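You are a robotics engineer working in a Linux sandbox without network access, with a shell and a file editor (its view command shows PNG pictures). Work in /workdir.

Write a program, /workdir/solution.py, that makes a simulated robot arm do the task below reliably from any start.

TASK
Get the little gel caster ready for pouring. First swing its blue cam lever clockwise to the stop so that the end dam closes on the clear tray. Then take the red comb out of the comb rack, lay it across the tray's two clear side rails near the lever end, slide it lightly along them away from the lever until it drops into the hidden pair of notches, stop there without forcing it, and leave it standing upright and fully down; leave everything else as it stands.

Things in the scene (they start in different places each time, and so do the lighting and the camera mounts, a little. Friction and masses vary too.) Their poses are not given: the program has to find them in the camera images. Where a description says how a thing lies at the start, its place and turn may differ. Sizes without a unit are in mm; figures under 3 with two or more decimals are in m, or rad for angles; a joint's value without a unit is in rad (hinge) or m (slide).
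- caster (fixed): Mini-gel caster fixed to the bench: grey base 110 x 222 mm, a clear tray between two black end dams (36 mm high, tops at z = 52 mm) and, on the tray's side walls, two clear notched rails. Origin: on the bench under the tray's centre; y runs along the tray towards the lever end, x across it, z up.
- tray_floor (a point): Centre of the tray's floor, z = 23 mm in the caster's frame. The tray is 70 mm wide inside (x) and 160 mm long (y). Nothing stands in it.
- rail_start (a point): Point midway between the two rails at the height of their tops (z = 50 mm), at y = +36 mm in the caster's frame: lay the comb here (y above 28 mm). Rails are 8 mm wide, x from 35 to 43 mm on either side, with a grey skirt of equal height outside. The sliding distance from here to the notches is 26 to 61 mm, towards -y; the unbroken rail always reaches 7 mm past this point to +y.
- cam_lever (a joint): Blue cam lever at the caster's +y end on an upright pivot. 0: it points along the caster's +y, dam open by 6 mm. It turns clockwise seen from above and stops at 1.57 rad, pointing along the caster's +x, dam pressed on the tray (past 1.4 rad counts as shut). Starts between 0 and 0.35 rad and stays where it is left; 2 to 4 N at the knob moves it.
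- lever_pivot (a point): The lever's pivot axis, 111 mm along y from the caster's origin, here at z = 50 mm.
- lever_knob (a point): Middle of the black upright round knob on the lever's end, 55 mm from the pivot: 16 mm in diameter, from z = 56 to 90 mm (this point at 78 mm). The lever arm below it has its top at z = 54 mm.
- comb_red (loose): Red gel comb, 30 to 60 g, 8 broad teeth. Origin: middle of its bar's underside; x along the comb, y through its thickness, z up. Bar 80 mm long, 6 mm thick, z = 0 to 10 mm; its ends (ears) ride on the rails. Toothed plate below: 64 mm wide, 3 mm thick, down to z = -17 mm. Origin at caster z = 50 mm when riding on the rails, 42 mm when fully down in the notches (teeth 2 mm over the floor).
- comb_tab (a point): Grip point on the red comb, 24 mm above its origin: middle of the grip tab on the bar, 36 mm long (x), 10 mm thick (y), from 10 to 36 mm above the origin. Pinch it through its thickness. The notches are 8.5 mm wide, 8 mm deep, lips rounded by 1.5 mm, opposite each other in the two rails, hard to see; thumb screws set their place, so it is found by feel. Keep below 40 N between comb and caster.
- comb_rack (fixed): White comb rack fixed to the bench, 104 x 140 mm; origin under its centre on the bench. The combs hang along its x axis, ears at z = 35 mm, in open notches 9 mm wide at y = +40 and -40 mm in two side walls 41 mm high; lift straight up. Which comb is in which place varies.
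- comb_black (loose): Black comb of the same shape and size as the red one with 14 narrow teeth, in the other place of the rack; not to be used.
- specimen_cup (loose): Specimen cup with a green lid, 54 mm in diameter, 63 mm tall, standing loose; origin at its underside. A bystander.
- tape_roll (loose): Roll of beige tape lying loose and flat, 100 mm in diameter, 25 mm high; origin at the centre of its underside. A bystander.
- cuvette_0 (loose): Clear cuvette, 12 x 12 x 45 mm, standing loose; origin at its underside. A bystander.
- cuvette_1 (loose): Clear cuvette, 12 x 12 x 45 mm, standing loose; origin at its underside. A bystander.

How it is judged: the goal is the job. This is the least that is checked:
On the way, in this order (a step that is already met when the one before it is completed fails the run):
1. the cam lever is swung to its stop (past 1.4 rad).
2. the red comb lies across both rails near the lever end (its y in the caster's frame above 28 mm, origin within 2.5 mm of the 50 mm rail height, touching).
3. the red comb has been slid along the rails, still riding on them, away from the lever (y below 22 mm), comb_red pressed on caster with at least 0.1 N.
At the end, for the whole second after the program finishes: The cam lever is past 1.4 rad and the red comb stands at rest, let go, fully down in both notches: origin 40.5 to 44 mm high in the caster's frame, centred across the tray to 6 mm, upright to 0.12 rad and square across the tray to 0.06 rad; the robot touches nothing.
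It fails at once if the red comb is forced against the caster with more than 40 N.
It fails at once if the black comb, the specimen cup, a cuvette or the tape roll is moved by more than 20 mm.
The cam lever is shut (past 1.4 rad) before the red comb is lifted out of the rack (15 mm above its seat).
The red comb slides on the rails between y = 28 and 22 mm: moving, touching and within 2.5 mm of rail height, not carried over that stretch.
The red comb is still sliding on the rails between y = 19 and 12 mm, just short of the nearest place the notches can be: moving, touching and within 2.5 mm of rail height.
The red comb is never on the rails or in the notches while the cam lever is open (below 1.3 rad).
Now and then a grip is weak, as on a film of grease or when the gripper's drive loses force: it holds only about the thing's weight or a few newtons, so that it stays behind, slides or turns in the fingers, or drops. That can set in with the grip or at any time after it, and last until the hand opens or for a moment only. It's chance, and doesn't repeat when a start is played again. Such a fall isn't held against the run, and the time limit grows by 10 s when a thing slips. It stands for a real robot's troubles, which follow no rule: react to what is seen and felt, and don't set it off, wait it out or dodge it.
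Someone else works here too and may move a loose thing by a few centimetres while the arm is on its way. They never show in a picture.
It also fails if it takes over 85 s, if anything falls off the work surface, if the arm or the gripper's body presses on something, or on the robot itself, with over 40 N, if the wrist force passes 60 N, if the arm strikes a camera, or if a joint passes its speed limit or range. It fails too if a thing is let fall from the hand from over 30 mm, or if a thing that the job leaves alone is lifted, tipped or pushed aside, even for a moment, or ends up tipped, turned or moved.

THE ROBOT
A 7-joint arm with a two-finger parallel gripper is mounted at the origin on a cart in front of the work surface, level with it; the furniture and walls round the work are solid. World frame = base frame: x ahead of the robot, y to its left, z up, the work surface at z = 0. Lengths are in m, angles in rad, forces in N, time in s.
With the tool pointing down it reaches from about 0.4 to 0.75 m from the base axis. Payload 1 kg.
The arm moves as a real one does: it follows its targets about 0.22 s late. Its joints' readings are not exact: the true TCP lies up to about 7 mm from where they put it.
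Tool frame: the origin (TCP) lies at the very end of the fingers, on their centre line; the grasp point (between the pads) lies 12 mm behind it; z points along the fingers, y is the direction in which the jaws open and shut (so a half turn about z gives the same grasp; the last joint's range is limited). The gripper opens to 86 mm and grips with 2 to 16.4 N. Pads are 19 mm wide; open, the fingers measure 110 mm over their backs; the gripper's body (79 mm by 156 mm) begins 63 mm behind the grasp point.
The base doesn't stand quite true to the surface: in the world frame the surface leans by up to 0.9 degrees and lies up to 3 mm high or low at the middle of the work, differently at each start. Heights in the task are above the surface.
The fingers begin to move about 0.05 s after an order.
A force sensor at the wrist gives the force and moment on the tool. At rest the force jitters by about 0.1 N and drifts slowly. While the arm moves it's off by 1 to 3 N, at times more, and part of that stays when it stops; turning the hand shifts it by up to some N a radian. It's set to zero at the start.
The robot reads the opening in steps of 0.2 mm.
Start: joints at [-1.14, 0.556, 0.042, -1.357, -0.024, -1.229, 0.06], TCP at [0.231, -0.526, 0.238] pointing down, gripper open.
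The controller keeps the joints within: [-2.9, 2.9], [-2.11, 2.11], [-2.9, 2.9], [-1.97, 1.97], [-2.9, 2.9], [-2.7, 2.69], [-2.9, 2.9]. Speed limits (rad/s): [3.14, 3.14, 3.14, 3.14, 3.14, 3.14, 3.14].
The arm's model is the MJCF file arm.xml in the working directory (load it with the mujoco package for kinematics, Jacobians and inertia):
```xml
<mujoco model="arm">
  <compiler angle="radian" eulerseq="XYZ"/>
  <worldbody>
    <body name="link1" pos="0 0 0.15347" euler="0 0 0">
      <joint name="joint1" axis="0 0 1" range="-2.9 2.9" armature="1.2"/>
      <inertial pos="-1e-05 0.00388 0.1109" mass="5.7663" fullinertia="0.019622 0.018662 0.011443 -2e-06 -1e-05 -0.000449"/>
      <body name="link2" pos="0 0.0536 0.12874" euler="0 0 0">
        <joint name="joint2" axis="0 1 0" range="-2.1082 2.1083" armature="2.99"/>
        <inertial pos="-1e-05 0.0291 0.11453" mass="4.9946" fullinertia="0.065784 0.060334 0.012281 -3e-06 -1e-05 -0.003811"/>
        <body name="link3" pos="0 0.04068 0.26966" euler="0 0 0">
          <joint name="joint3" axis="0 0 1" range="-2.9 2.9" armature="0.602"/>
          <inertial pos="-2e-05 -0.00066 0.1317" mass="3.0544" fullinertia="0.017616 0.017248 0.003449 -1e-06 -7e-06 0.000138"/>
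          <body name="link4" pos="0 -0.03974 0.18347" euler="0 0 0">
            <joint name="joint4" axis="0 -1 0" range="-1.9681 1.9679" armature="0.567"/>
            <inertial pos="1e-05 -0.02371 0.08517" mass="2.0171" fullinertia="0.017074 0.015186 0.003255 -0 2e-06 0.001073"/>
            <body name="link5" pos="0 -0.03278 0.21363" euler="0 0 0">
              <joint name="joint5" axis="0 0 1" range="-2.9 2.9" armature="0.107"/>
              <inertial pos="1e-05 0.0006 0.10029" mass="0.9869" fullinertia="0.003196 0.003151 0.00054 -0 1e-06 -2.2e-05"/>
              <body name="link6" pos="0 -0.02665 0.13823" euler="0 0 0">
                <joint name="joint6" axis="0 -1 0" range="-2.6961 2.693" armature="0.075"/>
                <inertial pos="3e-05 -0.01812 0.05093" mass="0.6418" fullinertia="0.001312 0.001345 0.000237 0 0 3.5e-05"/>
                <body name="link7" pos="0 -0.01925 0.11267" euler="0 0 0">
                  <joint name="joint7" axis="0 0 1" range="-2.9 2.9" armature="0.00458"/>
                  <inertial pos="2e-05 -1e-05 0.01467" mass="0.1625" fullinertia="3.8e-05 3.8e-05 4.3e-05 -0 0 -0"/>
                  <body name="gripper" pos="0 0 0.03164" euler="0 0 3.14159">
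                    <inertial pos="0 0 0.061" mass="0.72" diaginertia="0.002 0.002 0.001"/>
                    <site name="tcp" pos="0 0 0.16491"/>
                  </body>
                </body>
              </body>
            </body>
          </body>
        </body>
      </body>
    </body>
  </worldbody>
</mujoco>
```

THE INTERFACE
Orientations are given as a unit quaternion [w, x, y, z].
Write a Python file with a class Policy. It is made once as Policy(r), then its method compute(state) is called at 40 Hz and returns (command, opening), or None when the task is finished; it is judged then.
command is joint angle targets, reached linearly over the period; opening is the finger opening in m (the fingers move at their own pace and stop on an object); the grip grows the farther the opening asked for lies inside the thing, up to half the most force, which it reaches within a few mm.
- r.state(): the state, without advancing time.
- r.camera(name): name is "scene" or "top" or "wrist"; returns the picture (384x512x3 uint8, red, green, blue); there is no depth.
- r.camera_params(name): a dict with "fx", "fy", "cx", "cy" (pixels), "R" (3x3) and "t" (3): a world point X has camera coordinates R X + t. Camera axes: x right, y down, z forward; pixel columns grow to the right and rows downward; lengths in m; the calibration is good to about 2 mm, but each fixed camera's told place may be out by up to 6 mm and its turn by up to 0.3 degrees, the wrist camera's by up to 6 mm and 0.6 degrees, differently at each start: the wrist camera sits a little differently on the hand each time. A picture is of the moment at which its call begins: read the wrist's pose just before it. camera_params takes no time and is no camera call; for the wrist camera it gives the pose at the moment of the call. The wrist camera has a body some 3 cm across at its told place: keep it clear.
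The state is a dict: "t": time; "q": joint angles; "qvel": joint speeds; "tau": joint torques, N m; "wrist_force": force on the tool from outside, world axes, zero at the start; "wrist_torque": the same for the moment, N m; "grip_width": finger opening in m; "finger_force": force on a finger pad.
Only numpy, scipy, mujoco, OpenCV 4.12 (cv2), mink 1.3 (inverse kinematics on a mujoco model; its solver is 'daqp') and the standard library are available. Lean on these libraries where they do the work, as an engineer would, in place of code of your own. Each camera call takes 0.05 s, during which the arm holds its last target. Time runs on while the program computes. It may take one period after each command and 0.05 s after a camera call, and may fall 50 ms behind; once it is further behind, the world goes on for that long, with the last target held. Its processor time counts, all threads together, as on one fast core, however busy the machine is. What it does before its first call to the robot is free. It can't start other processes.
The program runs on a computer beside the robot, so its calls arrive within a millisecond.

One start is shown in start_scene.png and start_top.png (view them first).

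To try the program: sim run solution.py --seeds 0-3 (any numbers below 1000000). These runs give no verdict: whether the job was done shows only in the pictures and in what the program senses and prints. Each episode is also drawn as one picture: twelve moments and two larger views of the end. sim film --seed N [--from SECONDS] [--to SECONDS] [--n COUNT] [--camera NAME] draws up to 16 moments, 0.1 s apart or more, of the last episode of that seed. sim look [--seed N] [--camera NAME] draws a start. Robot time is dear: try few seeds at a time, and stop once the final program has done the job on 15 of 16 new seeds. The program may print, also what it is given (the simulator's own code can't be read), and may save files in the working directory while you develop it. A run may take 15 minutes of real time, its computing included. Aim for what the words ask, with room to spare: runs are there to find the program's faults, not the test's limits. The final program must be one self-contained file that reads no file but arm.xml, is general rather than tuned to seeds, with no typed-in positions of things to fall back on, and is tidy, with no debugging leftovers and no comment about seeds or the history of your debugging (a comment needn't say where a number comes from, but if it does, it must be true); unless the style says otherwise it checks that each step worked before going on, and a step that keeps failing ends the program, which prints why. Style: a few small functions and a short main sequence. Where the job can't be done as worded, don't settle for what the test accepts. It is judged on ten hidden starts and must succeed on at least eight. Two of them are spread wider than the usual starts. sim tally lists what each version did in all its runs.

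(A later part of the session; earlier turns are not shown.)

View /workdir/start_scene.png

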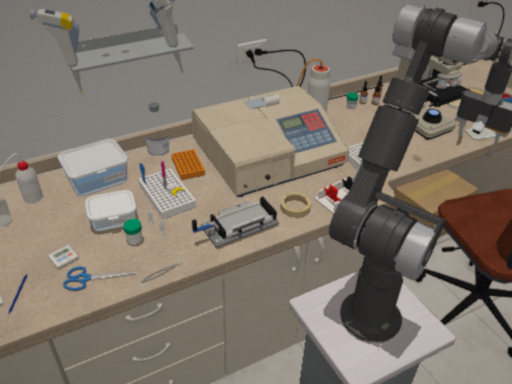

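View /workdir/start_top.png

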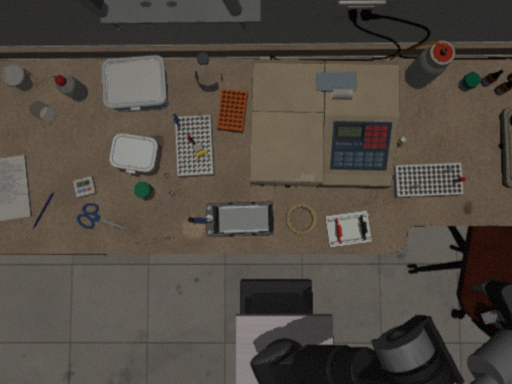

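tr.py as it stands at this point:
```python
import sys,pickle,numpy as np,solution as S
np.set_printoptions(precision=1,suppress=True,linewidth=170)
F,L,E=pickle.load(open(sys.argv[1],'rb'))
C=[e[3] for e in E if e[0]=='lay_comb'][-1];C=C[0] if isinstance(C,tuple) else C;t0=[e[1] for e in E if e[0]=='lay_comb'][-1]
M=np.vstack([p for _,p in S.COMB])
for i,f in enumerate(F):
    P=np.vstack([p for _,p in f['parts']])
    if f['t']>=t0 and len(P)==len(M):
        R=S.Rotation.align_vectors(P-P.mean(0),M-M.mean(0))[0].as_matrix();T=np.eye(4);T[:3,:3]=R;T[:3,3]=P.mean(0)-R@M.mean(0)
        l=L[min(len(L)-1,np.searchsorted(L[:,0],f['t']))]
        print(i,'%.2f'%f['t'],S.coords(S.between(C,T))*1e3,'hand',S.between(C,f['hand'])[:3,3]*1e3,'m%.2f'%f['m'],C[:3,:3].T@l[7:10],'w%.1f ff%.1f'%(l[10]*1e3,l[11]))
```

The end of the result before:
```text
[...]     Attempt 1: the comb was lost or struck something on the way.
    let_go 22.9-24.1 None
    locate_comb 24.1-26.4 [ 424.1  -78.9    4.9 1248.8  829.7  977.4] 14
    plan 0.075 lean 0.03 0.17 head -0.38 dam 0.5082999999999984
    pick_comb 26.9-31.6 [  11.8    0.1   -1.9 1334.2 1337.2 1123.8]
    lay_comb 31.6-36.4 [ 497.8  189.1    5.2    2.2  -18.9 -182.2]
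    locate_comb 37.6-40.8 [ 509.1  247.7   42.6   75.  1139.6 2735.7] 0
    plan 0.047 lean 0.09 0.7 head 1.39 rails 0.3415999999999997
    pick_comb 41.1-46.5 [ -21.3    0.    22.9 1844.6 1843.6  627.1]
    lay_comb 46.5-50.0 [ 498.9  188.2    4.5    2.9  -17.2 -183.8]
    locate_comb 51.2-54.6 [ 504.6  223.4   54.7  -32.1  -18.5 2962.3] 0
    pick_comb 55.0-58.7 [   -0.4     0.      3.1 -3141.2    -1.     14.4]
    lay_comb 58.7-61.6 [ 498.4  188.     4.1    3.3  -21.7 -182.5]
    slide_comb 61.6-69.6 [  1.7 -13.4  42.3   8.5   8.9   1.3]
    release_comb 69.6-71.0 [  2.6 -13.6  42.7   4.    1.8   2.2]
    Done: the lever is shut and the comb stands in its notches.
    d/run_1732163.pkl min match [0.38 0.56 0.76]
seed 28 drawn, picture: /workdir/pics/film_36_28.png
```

```bash
cd /workdir; for f in d/run_16[1-9]*.pkl d/run_17*.pkl; do python tr.py $f 2>/dev/null| grep 'w1[01]\.[0-9] ff0' | sed -n '2p;25p' | cut -c1-110; done; cat solution.py
```

```text
17 24.53 [-0.1 36.1 50.6  1.8 -0.5  2. ] hand [ 0.1 36.5 53.3] m0.95 [-0.9  0.8  0. ] w10.9 ff0.0
40 27.53 [ 0.9 18.1 50.4 42.3 -4.2 14.1] hand [ 0.3 17.7 53.4] m0.96 [-1.1  1.2 -0.3] w10.9 ff0.1
39 49.27 [ 0.1 36.1 50.4  4.3  1.3  1.6] hand [ 0.3 36.1 52.6] m0.93 [0.4 0.2 0.5] w10.9 ff0.0
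62 52.27 [ 0.7 17.5 50.1 37.7  1.9 19.8] hand [ 0.6 17.  52.8] m0.95 [0.6 0.3 0.2] w10.9 ff0.1
52 66.46 [ 0.4 36.  50.5  7.4 -3.6 -0.2] hand [ 0.5 36.1 52.5] m0.96 [-0.2 -0.4 -0.2] w10.9 ff0.0
75 69.46 [ 1.4 17.4 50.6 48.4 -9.  16. ] hand [ 0.8 16.9 52.7] m0.93 [-0.1  0.   0.1] w10.9 ff0.1
39 47.67 [ 0.  36.  50.5 10.3  4.5  0.9] hand [ 0.4 36.  52.3] m0.87 [-0.2 -0.6  0.8] w10.9 ff0.0
62 50.67 [ 0.9 17.4 50.5 41.6  0.5 15.8] hand [ 0.7 17.  52.4] m0.87 [-0.1 -0.7  0.8] w10.9 ff0.0
28 35.56 [ 0.3 36.  50.4  6.  -0.5 -0.5] hand [ 0.5 35.9 52.9] m0.95 [0.2 0.  1.2] w10.9 ff0.0
51 38.56 [ 0.6 17.1 51.3 41.9 -4.4 19.8] hand [ 0.8 16.9 53. ] m0.96 [-0.  -0.3  1.1] w10.9 ff0.1
51 59.64 [ 0.1 36.1 50.6  7.5 -0.6  0.7] hand [ 0.5 36.2 52.9] m0.95 [ 0.3 -0.8  1.2] w10.9 ff0.0
74 62.64 [ 1.4 17.5 50.6 39.6 -3.5 20.9] hand [ 0.8 17.2 53.1] m0.89 [ 0.2 -0.5  0.9] w10.9 ff0.1
59 61.87 [-0.  35.9 50.7  1.  -0.7 -1.6] hand [ 0.  36.6 53.2] m0.97 [-0.2  0.4 -0.1] w10.9 ff0.1
82 64.87 [ 0.9 17.2 50.5 31.5 -4.6 21. ] hand [ 0.1 17.2 53.3] m0.93 [-0.   0.3 -0.4] w10.9 ff0.1
51 60.81 [ 0.2 36.  50.3  4.5  0.9  2.4] hand [ 0.6 36.3 52.9] m0.98 [-0.2  0.9  1. ] w10.9 ff0.0
74 63.81 [ 0.6 17.7 50.1 44.  -0.6 15.3] hand [ 1.  17.1 53.1] m0.96 [-0.4  1.   0.5] w10.9 ff0.1
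51 61.98 [ 0.3 36.1 50.4  7.8  0.2  0.9] hand [ 0.7 36.1 52.7] m0.93 [ 0.3  0.3 -0.1] w10.9 ff0.0
74 64.97 [ 1.5 17.9 50.3 52.3  0.9 12.4] hand [ 1.  17.1 52.9] m0.94 [-0.2  0.4 -0. ] w10.9 ff0.1
"""Shut the gel caster's cam lever, then slide the red comb along the rails into its notches.

The top camera gives rough places. Exact poses come from fitting the outlines of simple convex
models to wrist pictures, after the wrist camera has been calibrated on the finger pads.
Motions are generators that yield one (joint targets, opening) command per period.
Poses are 4x4 matrices; models are written in mm, everything else is in m, rad, N and s.
"""
import collections
import contextlib
import functools
import itertools

import cv2
import mink
import mujoco
import numpy as np
from scipy.optimize import least_squares
from scipy.spatial.transform import Rotation

cv2.setNumThreads(1)

MM = 1e-3
DT = 0.025
TURN_SPEED = 1.0
LEVER_STOP = 1.57
RAIL_Z, NOTCH_Z, RACK_Z = 50 * MM, 42 * MM, 35 * MM    # heights of the comb's origin
LAY_Y, LAST_Y = 36 * MM, -31 * MM                      # the slide's start and its farthest end
CLEAR_Z = 90 * MM                                      # a carried comb's lowest point
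WEAK = 5.0                                             # a sound pinch gives 8.2 N on a pad
EMPTY = 8 * MM                                         # fingers closer than this hold no comb


class Failed(Exception):
    """A step did not work."""


# ---------------------------------------------------------------- geometry and models

def pose(x=0.0, y=0.0, z=0.0, rx=0.0, ry=0.0, rz=0.0):
    T = np.eye(4)
    T[:3, :3] = cv2.Rodrigues(np.array([rx, ry, rz], float))[0]
    T[:3, 3] = x, y, z
    return T


def coords(T):
    """The inverse of pose(): position and rotation vector."""
    return np.r_[T[:3, 3], Rotation.from_matrix(T[:3, :3]).as_rotvec()]


def between(frame, T):
    """T as seen from frame."""
    return np.linalg.inv(frame) @ T


def heading(T):
    return np.arctan2(T[1, 0], T[0, 0])


def raised(T, height):
    return pose(z=height) @ T


def lean(hand):
    """Angle between the fingers and straight down."""
    return np.arccos(np.clip(-hand[2, 2], -1, 1))


DOWN = pose(rx=np.pi)    # turns a z-up frame into a tool frame that points down
UP = np.array([0.0, 0.0, 1.0])
HALF_TURNS = np.eye(4), pose(rz=np.pi)


def box(x0, x1, y0, y1, z0, z1, bevel=0.0):
    corners = np.array(list(itertools.product((x0, x1), (y0, y1), (z0, z1))), float)
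    if bevel:
        inward = np.sign(corners.mean(0) - corners) * bevel
        corners = np.vstack([corners + inward * (1 - axis) for axis in np.eye(3)])
    return corners * MM


def peg(x, y, radius, z0, z1):
    angles = np.linspace(0, 2 * np.pi, 12, endpoint=False)
    return MM * np.array([(x + radius * np.cos(a), y + radius * np.sin(a), z)
                          for a in angles for z in (z0, z1)])


def moved(T, points):
    return points @ T[:3, :3].T + T[:3, 3]


def placed(T, parts):
    return [(tone, moved(T, points)) for tone, points in parts]


def corners_of(parts):
    return np.vstack([points for _, points in parts])


# A model is a list of convex parts (tone, corners), back to front. A part is higher in its tone
# than its surroundings; one without a tone only hides others. Sizes that the task does not give
# were measured in wrist pictures.
TONES = {
    'black': lambda r, g, b: -(r + g + b) / 3,
    'grey': lambda r, g, b: 600 * (b - r) / (r + g + b + 20),
    'red': lambda r, g, b: 300 * np.minimum((r - g) / (r + g + 10), 0.33),
    'blue': lambda r, g, b: b - 1.2 * r,
    'amber': lambda r, g, b: g - 1.5 * b,
}
BASE = [('grey', box(-54.8, 54.8, -96, 125.5, 8, 16, 1.5)),
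        ('black', box(-43.7, 43.7, -92.5, -81.5, 17.4, 52, 1))]
DAM = [('black', box(-43.7, 43.7, 78.5, 92.4, 17.4, 52, 1))]
RAILS = [(None, box(-47, -35, -80, 80, 23, 50)), (None, box(35, 47, -80, 80, 23, 50))]
LEVER = [('blue', box(-6.7, 6.7, -7, 60, 49, 54, 1)), ('black', peg(0, 55, 8, 56, 88))]
PIVOT = pose(y=111.5 * MM)
COMB = [('red', box(-32, 32, -1.5, 1.5, -17, 0)), ('red', box(-40, 40, -3, 3, 0, 10, 0.8)),
        ('red', box(-18, 18, -5, 5, 8, 36, 1.4))]


def caster_model(angle, gap):
    return BASE + placed(pose(y=gap), DAM) + RAILS + placed(PIVOT @ pose(rz=-angle), LEVER)


def pad_model(opening):
    half = opening / 2 / MM
    return [('amber', box(-8.8, 8.8, side * (half - 0.1), side * (half + 3), -25.7, 0))
            for side in (-1, 1)]


def finger_model(opening):
    half, parts = opening / 2 / MM, []
    for side in (-1, 1):
        parts.append((None, box(-9.5, 9.5, side * half, side * (half + 7), -26, 1)))
        parts.append((None, np.vstack([box(-9.5, 9.5, side * (half + 3), side * (half + 8), -26, -20),
                                       box(-13, 13, side * (half + 6), side * (half + 20), -70, -45)])))
    return parts


# Plan views for template matching: rectangles (x0, x1, y0, y1) in mm with rough colours.
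BENCH, GREY, WHITE = (120, 100, 80), (75, 75, 78), (140, 140, 145)
BLACK, BLUE, RED = (20, 20, 20), (15, 40, 95), (110, 20, 20)
CASTER_PLAN = [((-64, 64, -114, 132), BENCH), ((-25, 45, 120, 170), BENCH),
               ((-55, 55, -98, 124), GREY), ((-40, 40, -80, 82), WHITE),
               ((-45, 45, -94, -80), BLACK), ((-45, 45, 84, 98), BLACK), ((-3, 13, 118, 156), BLUE)]
RACK_PLAN = [((-60, 60, -78, 78), BENCH), ((-52, 52, -70, 70), WHITE),
             ((-40, 40, 34, 46), RED), ((-40, 40, -46, -34), BLACK)]


# ---------------------------------------------------------------- vision

class View:
    """A picture with its camera's pose; for the wrist also the hand's pose and its fingers."""

    def __init__(self, image, params):
        self.image = image.astype(np.float32)
        self.focal = np.array([params['fx'], params['fy']])
        self.centre = np.array([params['cx'], params['cy']])
        self.camera = np.eye(4)
        self.camera[:3, :3] = np.transpose(params['R'])
        self.camera[:3, 3] = -self.camera[:3, :3] @ params['t']
        self.hand, self.opening, self.hiders, self.tones = None, None, [], {}

    def project(self, points):
        local = (points - self.camera[:3, 3]) @ self.camera[:3, :3]
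        return local[..., :2] / local[..., 2:] * self.focal + self.centre

    def on_plane(self, pixels, z):
        rays = np.c_[(pixels - self.centre) / self.focal, np.ones(len(pixels))] @ self.camera[:3, :3].T
        return self.camera[:3, 3] + rays * (z - self.camera[2, 3]) / rays[:, 2:]

    def from_above(self, z, cell):
        """The picture rectified onto a level plane over all that is in reach, and its cells' places."""
        grid = np.moveaxis(np.mgrid[0.15:0.9:cell, -0.7:0.7:cell, z:z:1j], 0, -1)[:, :, 0]
        return cv2.remap(cv2.GaussianBlur(self.image, (0, 0), 0.8), self.project(grid).astype(np.float32),
                         None, cv2.INTER_LINEAR), grid

    def sample(self, tone, pixels):
        if tone not in self.tones:
            self.tones[tone] = TONES[tone](*cv2.split(self.image))
        return cv2.remap(self.tones[tone], pixels.astype(np.float32), None, cv2.INTER_LINEAR,
                         borderMode=cv2.BORDER_REPLICATE)


def match_plan(view, plan, cell=6 * MM):
    """Rough pose of a fixture, by template matching at every turn."""
    def shades(rgb):
        r, g, b = cv2.split(rgb)
        total = r + g + b + 40
        return cv2.merge([0.25 * np.log(total), (r - b) / total, (r - g) / total])

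    bench, grid = view.from_above(0.04, cell)
    bench = shades(bench)
    n = int(np.abs([edges for edges, _ in plan]).max() * MM / cell) + 1
    offsets = (np.moveaxis(np.indices((2 * n + 1,) * 2), 0, -1) - n) * cell / MM
    found = []
    for yaw in np.radians(np.arange(-180, 180, 6)):
        u, v = np.moveaxis(offsets @ pose(rz=yaw)[:2, :2], -1, 0)
        template = np.zeros(u.shape + (3,), np.float32)
        for (x0, x1, y0, y1), colour in plan:
            template[(x0 <= u) & (u <= x1) & (y0 <= v) & (v <= y1)] = colour
        drawn, template = template.any(2), shades(template)
        template[~drawn] = template[drawn].mean(0)
        _, score, _, (j, i) = cv2.minMaxLoc(cv2.matchTemplate(bench, template, cv2.TM_CCOEFF_NORMED))
        found.append((score, *grid[i + n, j + n, :2], yaw))
    _, x, y, yaw = max(found)
    return pose(x, y, rz=yaw)


def find_tape(view, cell=3 * MM):
    """The tape roll's pose, as the ring that is yellowest against its surroundings; None if it is not in view."""
    bench, grid = view.from_above(0.022, cell)
    r, g, b = cv2.split(bench)
    yellow = np.clip((2 * g - r - b) / (r + g + b + 20), -0.02, 0.08)
    off_ring = abs(np.hypot(*np.mgrid[-22:23, -22:23]) * cell - 0.044)
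    ring, beside = off_ring < 0.005, (off_ring > 0.009) & (off_ring < 0.02)
    _, score, _, (j, i) = cv2.minMaxLoc(cv2.filter2D(yellow, -1, ring / ring.sum() - beside / beside.sum()))
    return pose(*grid[i, j, :2]) if score > 0.022 else None


def rough_lever(view, caster):
    """How blue the lever's best-fitting position looks, and its angle."""
    angles = np.linspace(0, LEVER_STOP, 40)
    line = np.linspace([0, 0.015, 0.054], [0, 0.04, 0.054], 8)
    sweep = np.array([moved(caster @ PIVOT @ pose(rz=-angle), line) for angle in angles])
    blue = cv2.blur(view.sample('blue', view.project(sweep)).mean(1), (1, 7)).ravel()
    return blue.max(), angles[blue.argmax()]


def rough_layout(view):
    """The caster and the rack. The caster looks much alike from both ends, so its lever decides."""
    caster, rack = match_plan(view, CASTER_PLAN), match_plan(view, RACK_PLAN)
    return max((caster @ turn for turn in HALF_TURNS), key=lambda T: max(
        rough_lever(view, T @ pose(x=shift))[0] for shift in (-0.008, 0, 0.008))), rack


def outline(corners):
    """Convex hull of projected corners: indices, edge vectors, edge lengths, outward normals."""
    hull = cv2.convexHull(corners.astype(np.float32), returnPoints=False).ravel()
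    edges = np.roll(corners[hull], -1, 0) - corners[hull]
    lengths = np.linalg.norm(edges, axis=1) + 1e-9
    return hull, edges, lengths, edges[:, ::-1] * [1, -1] / lengths[:, None]


def find_edges(view, parts, reach):
    """Look across the model's visible outline, up to reach pixels, for a fall in each part's tone.

    Returns per sample: its weights on the model's corners, its normal, the edge's pixel and
    whether there was an edge at all.
    """
    count = sum(len(points) for _, points in parts)
    parts = parts + view.hiders
    corners = [view.project(points) for _, points in parts]
    outlines = [outline(c) for c in corners]
    starts = np.cumsum([0] + [len(c) for c in corners])
    across = np.arange(-reach - 1, reach + 1.1, 0.5)
    samples = []
    for k, (tone, _) in enumerate(parts):
        if tone is None:
            continue
        hull, edges, lengths, normals = outlines[k]
        ends = np.r_[0, np.cumsum(lengths)]
        along = np.arange(0, ends[-1] - 0.1, 3.0)
        edge = np.searchsorted(ends, along, 'right') - 1
        share = (along - ends[edge]) / lengths[edge]
        pixels = corners[k][hull[edge]] + share[:, None] * edges[edge]
        seen = np.all((pixels > 3) & (pixels < np.array(view.image.shape[1::-1]) - 4), 1)
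        for m, (other, _) in enumerate(parts):
            if m > k or (m < k and other == tone):
                rim, facing = corners[m][outlines[m][0]], outlines[m][3]
                seen &= (pixels @ facing.T - (rim * facing).sum(1)).max(1) > 1.5
        if not seen.any():
            continue
        edge, share, pixels, normal = edge[seen], share[seen], pixels[seen], normals[edge[seen]]
        profile = view.sample(tone, pixels[:, None] + across[:, None] * normal[:, None])
        fall, offset = np.clip(profile[:, :-4] - profile[:, 4:], 0, None), across[2:-2]
        best = np.argmax(np.sqrt(fall) * np.exp(-0.5 * (offset / reach) ** 2), 1)
        peak = fall ** 2 * (abs(offset - offset[best, None]) <= 1.5) + 1e-9
        rows, weights = np.arange(len(edge)), np.zeros((len(edge), count))
        weights[rows, starts[k] + hull[edge]] = 1 - share
        weights[rows, starts[k] + np.roll(hull, -1)[edge]] = share
        shift = (peak @ offset / peak.sum(1))[:, None]
        samples.append((weights, normal, pixels + shift * normal, fall[rows, best] > 12))
    if not samples:
        raise Failed('the thing is out of sight')
    return [np.concatenate(column) for column in zip(*samples)]


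def fit(views, model, spread, reaches):
    """Find x, expected to be 0 +- spread, for which model(x) matches the pictures' edges.

    Returns x and the share of the outline that lies on an edge.
    """
    def misses(scaled):
        corners = corners_of(model(scaled * spread))
        return np.concatenate([((weights @ view.project(corners) - targets) * normals).sum(1)
                               for view, (weights, normals, targets, _) in zip(views, edges)])

    def residuals(scaled):
        return np.r_[trust * reach / 4 * np.arcsinh(4 * misses(scaled) / reach), scaled]

    spread, scaled = np.array(spread), np.zeros(len(spread))
    for reach in reaches:
        edges = [find_edges(view, model(scaled * spread), reach) for view in views]
        found = np.concatenate([samples[-1] for samples in edges])
        trust = found / np.hypot(1, 2 * misses(scaled) / reach)
        scaled = least_squares(residuals, scaled, max_nfev=6, ftol=1e-3).x
    return scaled * spread, np.mean(found & (abs(misses(scaled)) < 1.2))
< truncated lines 326-495 >
...pdate(self.r.state()['q'])
        return self.sensed.get_transform_frame_to_world('tcp', 'site').as_matrix()

    def force(self):
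        return np.array(self.r.state()['wrist_force'])

    def width(self):
        return self.r.state()['grip_width']

    def pinch(self):
        return self.r.state()['finger_force']

    def command(self, target):
        self.target = target
        self.reach.set_target(mink.SE3.from_matrix(target))
        for _ in range(2):
            speeds = mink.solve_ik(self.ordered, [self.reach, self.posture], DT, 'daqp',
                                   damping=1e-6, limits=self.limits)
            self.ordered.integrate_inplace(speeds, DT)
        return self.ordered.q.copy(), self.opening

    def follow(self, path, duration, stop=None, ease=True):
        """Follow path(0..1). Returns whether stop() ended it; the hand then stays where it is."""
        for u in np.linspace(0, 1, int(duration / DT) + 2)[1:]:
            if stop and stop():
                yield self.command(self.hand())
                return True
            yield self.command(path(u * u * (3 - 2 * u) if ease else u))
        return False

    def move(self, goal, speed=0.25, stop=None, ease=True):
        """Move in a straight line at a mean speed, turning by way of heading 0 to spare the last joint."""
        def split(T):
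            swing = pose(*T[:3, 3], rz=heading(T))
            return np.r_[T[:3, 3], heading(T)], between(swing, T)

        def path(u):
            x, y, z, yaw = start + u * (end - start)
            return pose(x, y, z, rz=yaw) @ first_tilt @ pose(*(u * tilt))

        (start, first_tilt), (end, last_tilt) = split(self.target), split(goal)
        tilt = coords(between(first_tilt, last_tilt))
        turn = np.linalg.norm(np.r_[tilt, end[3] - start[3]])
        duration = max(np.linalg.norm((end - start)[:3]) / speed, turn / TURN_SPEED, 0.35 * ease)
        return (yield from self.follow(path, duration, stop, ease))

    def can_reach(self, goals):
        """Rehearse moves in the model: the hand must keep up and the elbow must stay up."""
        def error():
            return np.linalg.norm(self.reach.compute_error(self.ordered))

        def arrives(goal):
            return all(error() < 0.03 and abs(q[2]) < 1.1 for q, _ in self.move(goal, 0.3)) and error() < 0.004

        joints, target = self.ordered.q.copy(), self.target
        reachable = all(arrives(goal) for goal in goals)
        self.ordered.update(joints)
        self.target = target
        return reachable

    def wait(self, duration, stop=None):
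        return (yield from self.follow(lambda u: self.target, duration, stop))

    def settle(self, within=0.7 * MM):
        for _ in range(int(1.2 / DT)):
            if np.linalg.norm((self.hand() - self.target)[:3, 3]) < within:
                return
            yield self.command(self.target)

    def mean_force(self):
        readings = []
        for _ in range(5):
            yield self.command(self.target)
            readings.append(self.force())
        return np.mean(readings, 0)

    def look(self, name='wrist'):
        hand, opening, params = self.hand(), self.width(), self.r.camera_params(name)
        view = View(self.r.camera(name), params)
        if name == 'wrist':
            view.camera = hand @ self.mount_error @ between(hand, view.camera)
            view.hand, view.opening, view.hiders = hand, opening, placed(hand, finger_model(opening))
        return view

    def calibrate_camera(self):
        """Correct the wrist camera's told pose so that the pads are seen where they are."""
        view = self.look()
        view.hiders = []
        lens, pads = pose(*between(view.hand, view.camera)[:3, 3]), pad_model(view.opening)

        def error(x):
            return lens @ pose(*x) @ np.linalg.inv(lens)

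        def seen(x):
            return placed(view.hand @ np.linalg.inv(error(x)), pads)

        def amber(x):
            inside = [(corners + corners.mean(0)) / 2 for _, corners in seen(x)]
            return view.sample('amber', view.project(np.array(inside))).sum()

        shifts = itertools.product(np.arange(-10, 11, 2) * MM, repeat=2)
        start = max((np.r_[shift, 0, 0, 0, 0] for shift in shifts), key=amber)
        x, match = fit([view], lambda x: seen(start + x), [0.004] * 6, (10, 8, 5, 3, 3))
        if match < 0.6:
            raise Failed(f'the finger pads were not recognised (match {match:.2f})')
        self.mount_error = error(start + x) @ self.mount_error


# ---------------------------------------------------------------- the steps

def pushed(robot, direction, limit):
    """Take a force reading at rest and return a stop condition: it has risen by limit along direction."""
    rest = yield from robot.mean_force()
    return lambda: (robot.force() - rest) @ direction > limit


def travel(robot, goal, speed=0.25):
    """A move through what should be free space."""
    start = robot.force()
    if (yield from robot.move(goal, speed, lambda: np.linalg.norm(robot.force() - start) > 14)):
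        raise Failed('the hand ran into something')


def look_from(robot, hand, speed=0.25):
    yield from travel(robot, hand, speed)
    yield from robot.settle(1.5 * MM)
    return robot.look()


def survey_caster(robot, caster):
    """Calibrate the wrist camera and measure the caster. Returns its pose and the lever's angle."""
    yield from travel(robot, caster @ pose(y=0.04, z=0.18) @ DOWN, 0.3)
    yield from robot.settle(1.5 * MM)
    robot.calibrate_camera()
    view = robot.look()
    caster, _ = fit_caster(view, caster, 0.17, rough=True)
    return fit_caster(view, caster, rough_lever(view, caster)[1])


def swing_lever(robot, caster, angle):
    """Straddle the knob and push it round until the stop is felt. Returns the caster and the angle."""
    def at_knob(angle, z=0.07):
        return caster @ PIVOT @ pose(rz=np.pi / 2 - angle) @ pose(x=0.055, z=z) @ DOWN

    robot.opening = 0.034
    yield from travel(robot, at_knob(angle, 0.11))
    yield from robot.settle(2 * MM)
    landed = yield from pushed(robot, UP, 8)
    if not (yield from robot.move(at_knob(angle), 0.06, landed)):
        robot.opening = 0.019
        yield from robot.settle(1.5 * MM)
        near, rest = LEVER_STOP - 0.08, robot.force()
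        yield from robot.follow(lambda u: at_knob(angle + u * (near - angle)), 0.5 + 1.3 * abs(near - angle),
                                lambda: np.linalg.norm(robot.force() - rest) > 20)
        yield from robot.wait(0.25)
        at_stop = yield from pushed(robot, caster[:3, 1], 5)
        yield from robot.follow(lambda u: at_knob(near + 0.22 * u), 1.5, at_stop, ease=False)
        robot.opening = 0.034
        yield from robot.move(at_knob(LEVER_STOP))
    yield from robot.move(raised(robot.target, 0.055), 0.12)
    view = yield from look_from(robot, caster @ pose(0.01, 0.04, 0.15) @ DOWN)
    return fit_caster(view, caster, rough_lever(view, caster)[1])


def shut_lever(robot, caster, angle):
    for _ in range(3):
        caster, angle = yield from swing_lever(robot, caster, angle)
        if angle > LEVER_STOP - 0.06:
            return caster
    raise Failed(f'the lever stays at {angle:.2f} rad')


def locate_comb(robot, near):
    """Search for the comb around a point. Returns its pose and the tape roll, if in view, as solids."""
    def above(point, side, z):
        return pose(point[0] - 0.025, point[1] + side, z) @ DOWN

    robot.opening = 0.07
    overview = yield from look_from(robot, above(near, 0.04, 0.17))
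    near = overview.on_plane(red_patch(overview, near)[1][None], near[2])[0]
    side = -0.065 if overview.camera[1, 3] > near[1] else 0.065
    second = yield from look_from(robot, above(near, side, 0.13))
    return comb_from_pair([overview, second], near), tape_solids(find_tape(overview))


def comb_in_hand(view, held):
    """Measure how the comb sits in the closed fingers now."""
    if view.opening < EMPTY:
        raise Failed('the comb is not in the hand')
    x, match = fit([view], lambda x: placed(view.hand @ pose(*x) @ held, COMB),
                   [0.004, 0.0006, 0.006, 0.005, 0.06, 0.005], (14, 9, 5, 3, 3))
    if match < 0.5:
        raise Failed(f'the comb was not recognised in the hand (match {match:.2f})')
    return pose(*x) @ held


def pick_comb(robot, comb, grasp):
    """Take the comb and lift it clear. Returns its pose in the hand."""
    robot.opening = grasp.opening
    yield from travel(robot, raised(comb @ grasp.hand, max(0.05, 0.11 - comb[2, 3])))
    view = yield from look_from(robot, comb @ grasp.hand @ pose(z=-0.045), 0.08)
    comb = fit_comb([view], comb, [0.002] * 3 + [0.01] * 3)
    yield from robot.move(comb @ grasp.hand @ pose(z=-0.04))
    landed = yield from pushed(robot, UP, 5)
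    if (yield from robot.move(comb @ grasp.hand, 0.04, landed)):
        raise Failed('the fingers landed on something beside the comb')
    yield from robot.settle()
    robot.opening = 0.0
    yield from robot.wait(0.4)
    taken, held = robot.target, np.linalg.inv(grasp.hand)
    if (yield from robot.move(raised(taken, max(CLEAR_Z - lowest(comb), 0.02)), 0.1, lambda: robot.pinch() < WEAK)):
        yield from let_go(robot, taken[2, 3])
        raise Failed('the grip was weak')
    return comb_in_hand(robot.look(), held)


def lay_comb(robot, caster, place, held):
    """Carry the comb to a place on the caster and lower it until it touches. Returns the caster."""
    def holding(height):
        return caster @ raised(place, height) @ np.linalg.inv(held)

    start = robot.force()
    if (yield from robot.move(holding(0.023), 0.25, lambda: robot.width() < EMPTY
                              or np.linalg.norm(robot.force() - start) > 14)):
        raise Failed('the comb was lost or struck something on the way')
    yield from robot.settle(1.5 * MM)
    view = robot.look()
    held = comb_in_hand(view, held)
    view.hiders += [(None, points) for _, points in placed(view.hand @ held, COMB)]
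    caster, _ = fit_caster(view, caster, LEVER_STOP)
    yield from robot.move(holding(0.021))
    touching = yield from pushed(robot, UP, 2.2)
    if not (yield from robot.move(holding(0.003), 0.025, touching)):
        yield from robot.move(holding(-0.004), 0.005, touching, ease=False)
    return caster


def slide_comb(robot, caster):
    """Push the comb along between slightly parted fingers, so that it rides on the rails under
    its own weight and is free to drop. Returns its pose in the caster's frame once it has."""
    def track(comb):
        view = robot.look()
        guess = pose(comb[0, 3], between(caster, view.hand)[1, 3], comb[2, 3])
        return between(caster, fit_comb([view], caster @ guess, [0.002, 0.001, 0.006] + [0.02] * 3, (9, 5, 3)))

    robot.opening = robot.width() + 1.0 * MM
    yield from robot.wait(0.3)
    comb = track(track(ON_RAILS))
    if abs(comb[2, 3] - RAIL_Z) > 3 * MM or comb[1, 3] < 30 * MM:
        raise Failed('the comb does not rest on the rails')
    riding, (x, y, z) = comb[2, 3], between(caster, robot.hand())[:3, 3]
    blocked = yield from pushed(robot, caster[:3, 1], 4)
    for y in np.arange(y, LAST_Y, -0.9 * MM):
        stopped = yield from robot.follow(lambda u: caster @ pose(x, y - u * 0.9 * MM, z) @ DOWN, 2.5 * DT,
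                                          blocked, ease=False)
        comb = track(comb)
        if stopped or comb[2, 3] < riding - 5.5 * MM:
            yield robot.command(robot.hand())
            yield from robot.wait(0.4)
            return track(comb)
    raise Failed('the comb found no notches')


def release_comb(robot, caster, comb):
    """Let go, back off and check that the comb stands square and fully down."""
    robot.opening = 0.04
    yield from robot.wait(0.4)
    view = yield from look_from(robot, caster @ pose(0, comb[1, 3], 0.1) @ DOWN, 0.08)
    comb = fit_comb([view], caster @ comb, [0.004] * 3 + [0.1, 0.05, 0.05])
    x, _, z, roll, pitch, yaw = coords(between(caster, comb))
    if abs(z - NOTCH_Z) > 3 * MM or abs(x) > 5 * MM or abs(roll) > 0.1 or max(abs(pitch), abs(yaw)) > 0.05:
        raise Failed('the comb does not stand properly in the notches')
    return between(caster, comb)


def let_go(robot, floor=0.03):
    """Set down whatever is still in the hand, going no lower than floor, and withdraw."""
    if robot.opening == 0 and robot.width() > EMPTY:
        touching = yield from pushed(robot, UP, 2)
        yield from robot.move(raised(robot.target, min(floor - robot.target[2, 3], 0)), 0.035,
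                              lambda: touching() or robot.width() < EMPTY, ease=False)
        yield from robot.wait(0.2)
    yield from withdraw(robot)


def withdraw(robot):
    """Part the fingers and back out along them, then up."""
    if robot.opening < 0.015:
        robot.opening = min(robot.width() + 0.01, 0.085)
        yield from robot.wait(0.3)
    if robot.target[2, 3] < 0.12:
        yield from robot.move(robot.target @ pose(z=-0.035), 0.07)
        yield from robot.move(raised(robot.target, max(0.13 - robot.target[2, 3], 0)), 0.15)


def seat_comb(robot, caster, rack):
    """Bring the comb into the notches, starting again from wherever it is after a mishap."""
    near = moved(rack, np.array([0, 0.04, RACK_Z]))
    for attempt in range(6):
        try:
            comb, solids = yield from locate_comb(robot, near)
            if attempt == 0 and abs(comb[2, 3] - RACK_Z) < 0.01:
                slot = min((comb @ turn for turn in HALF_TURNS), key=lambda T: abs(heading(between(rack, T))))
                rack = pose(*slot[:2, 3], slot[2, 3] - RACK_Z, rz=heading(slot)) @ pose(y=-0.04)
            solids += [(caster, CASTER_SOLIDS), (rack, RACK_SOLIDS)]
            comb, grasp, place = plan_transfer(robot, comb, caster, solids)
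            held = yield from pick_comb(robot, comb, grasp)
            caster = yield from lay_comb(robot, caster, place, held)
            if grasp is UPRIGHT_GRASP:
                comb = yield from slide_comb(robot, caster)
                return (yield from release_comb(robot, caster, comb))
            yield from withdraw(robot)
        except Failed as why:
            print(f'Attempt {attempt + 1}: {why}.')
            yield from let_go(robot)
        near = np.r_[robot.target[:2, 3], RACK_Z]
    raise Failed('the comb could not be seated')


def prepare_caster(robot):
    caster, rack = rough_layout(robot.look('top'))
    caster, angle = yield from survey_caster(robot, caster)
    caster = yield from shut_lever(robot, caster, angle)
    yield from seat_comb(robot, caster, rack)
    print('Done: the lever is shut and the comb stands in its notches.')


class Policy:
    def __init__(self, r):
        self.commands = prepare_caster(Robot(r))

    def compute(self, state):
        try:
            return next(self.commands, None)
        except Failed as why:
            print(f'Stopped: {why}.')
            return None
```

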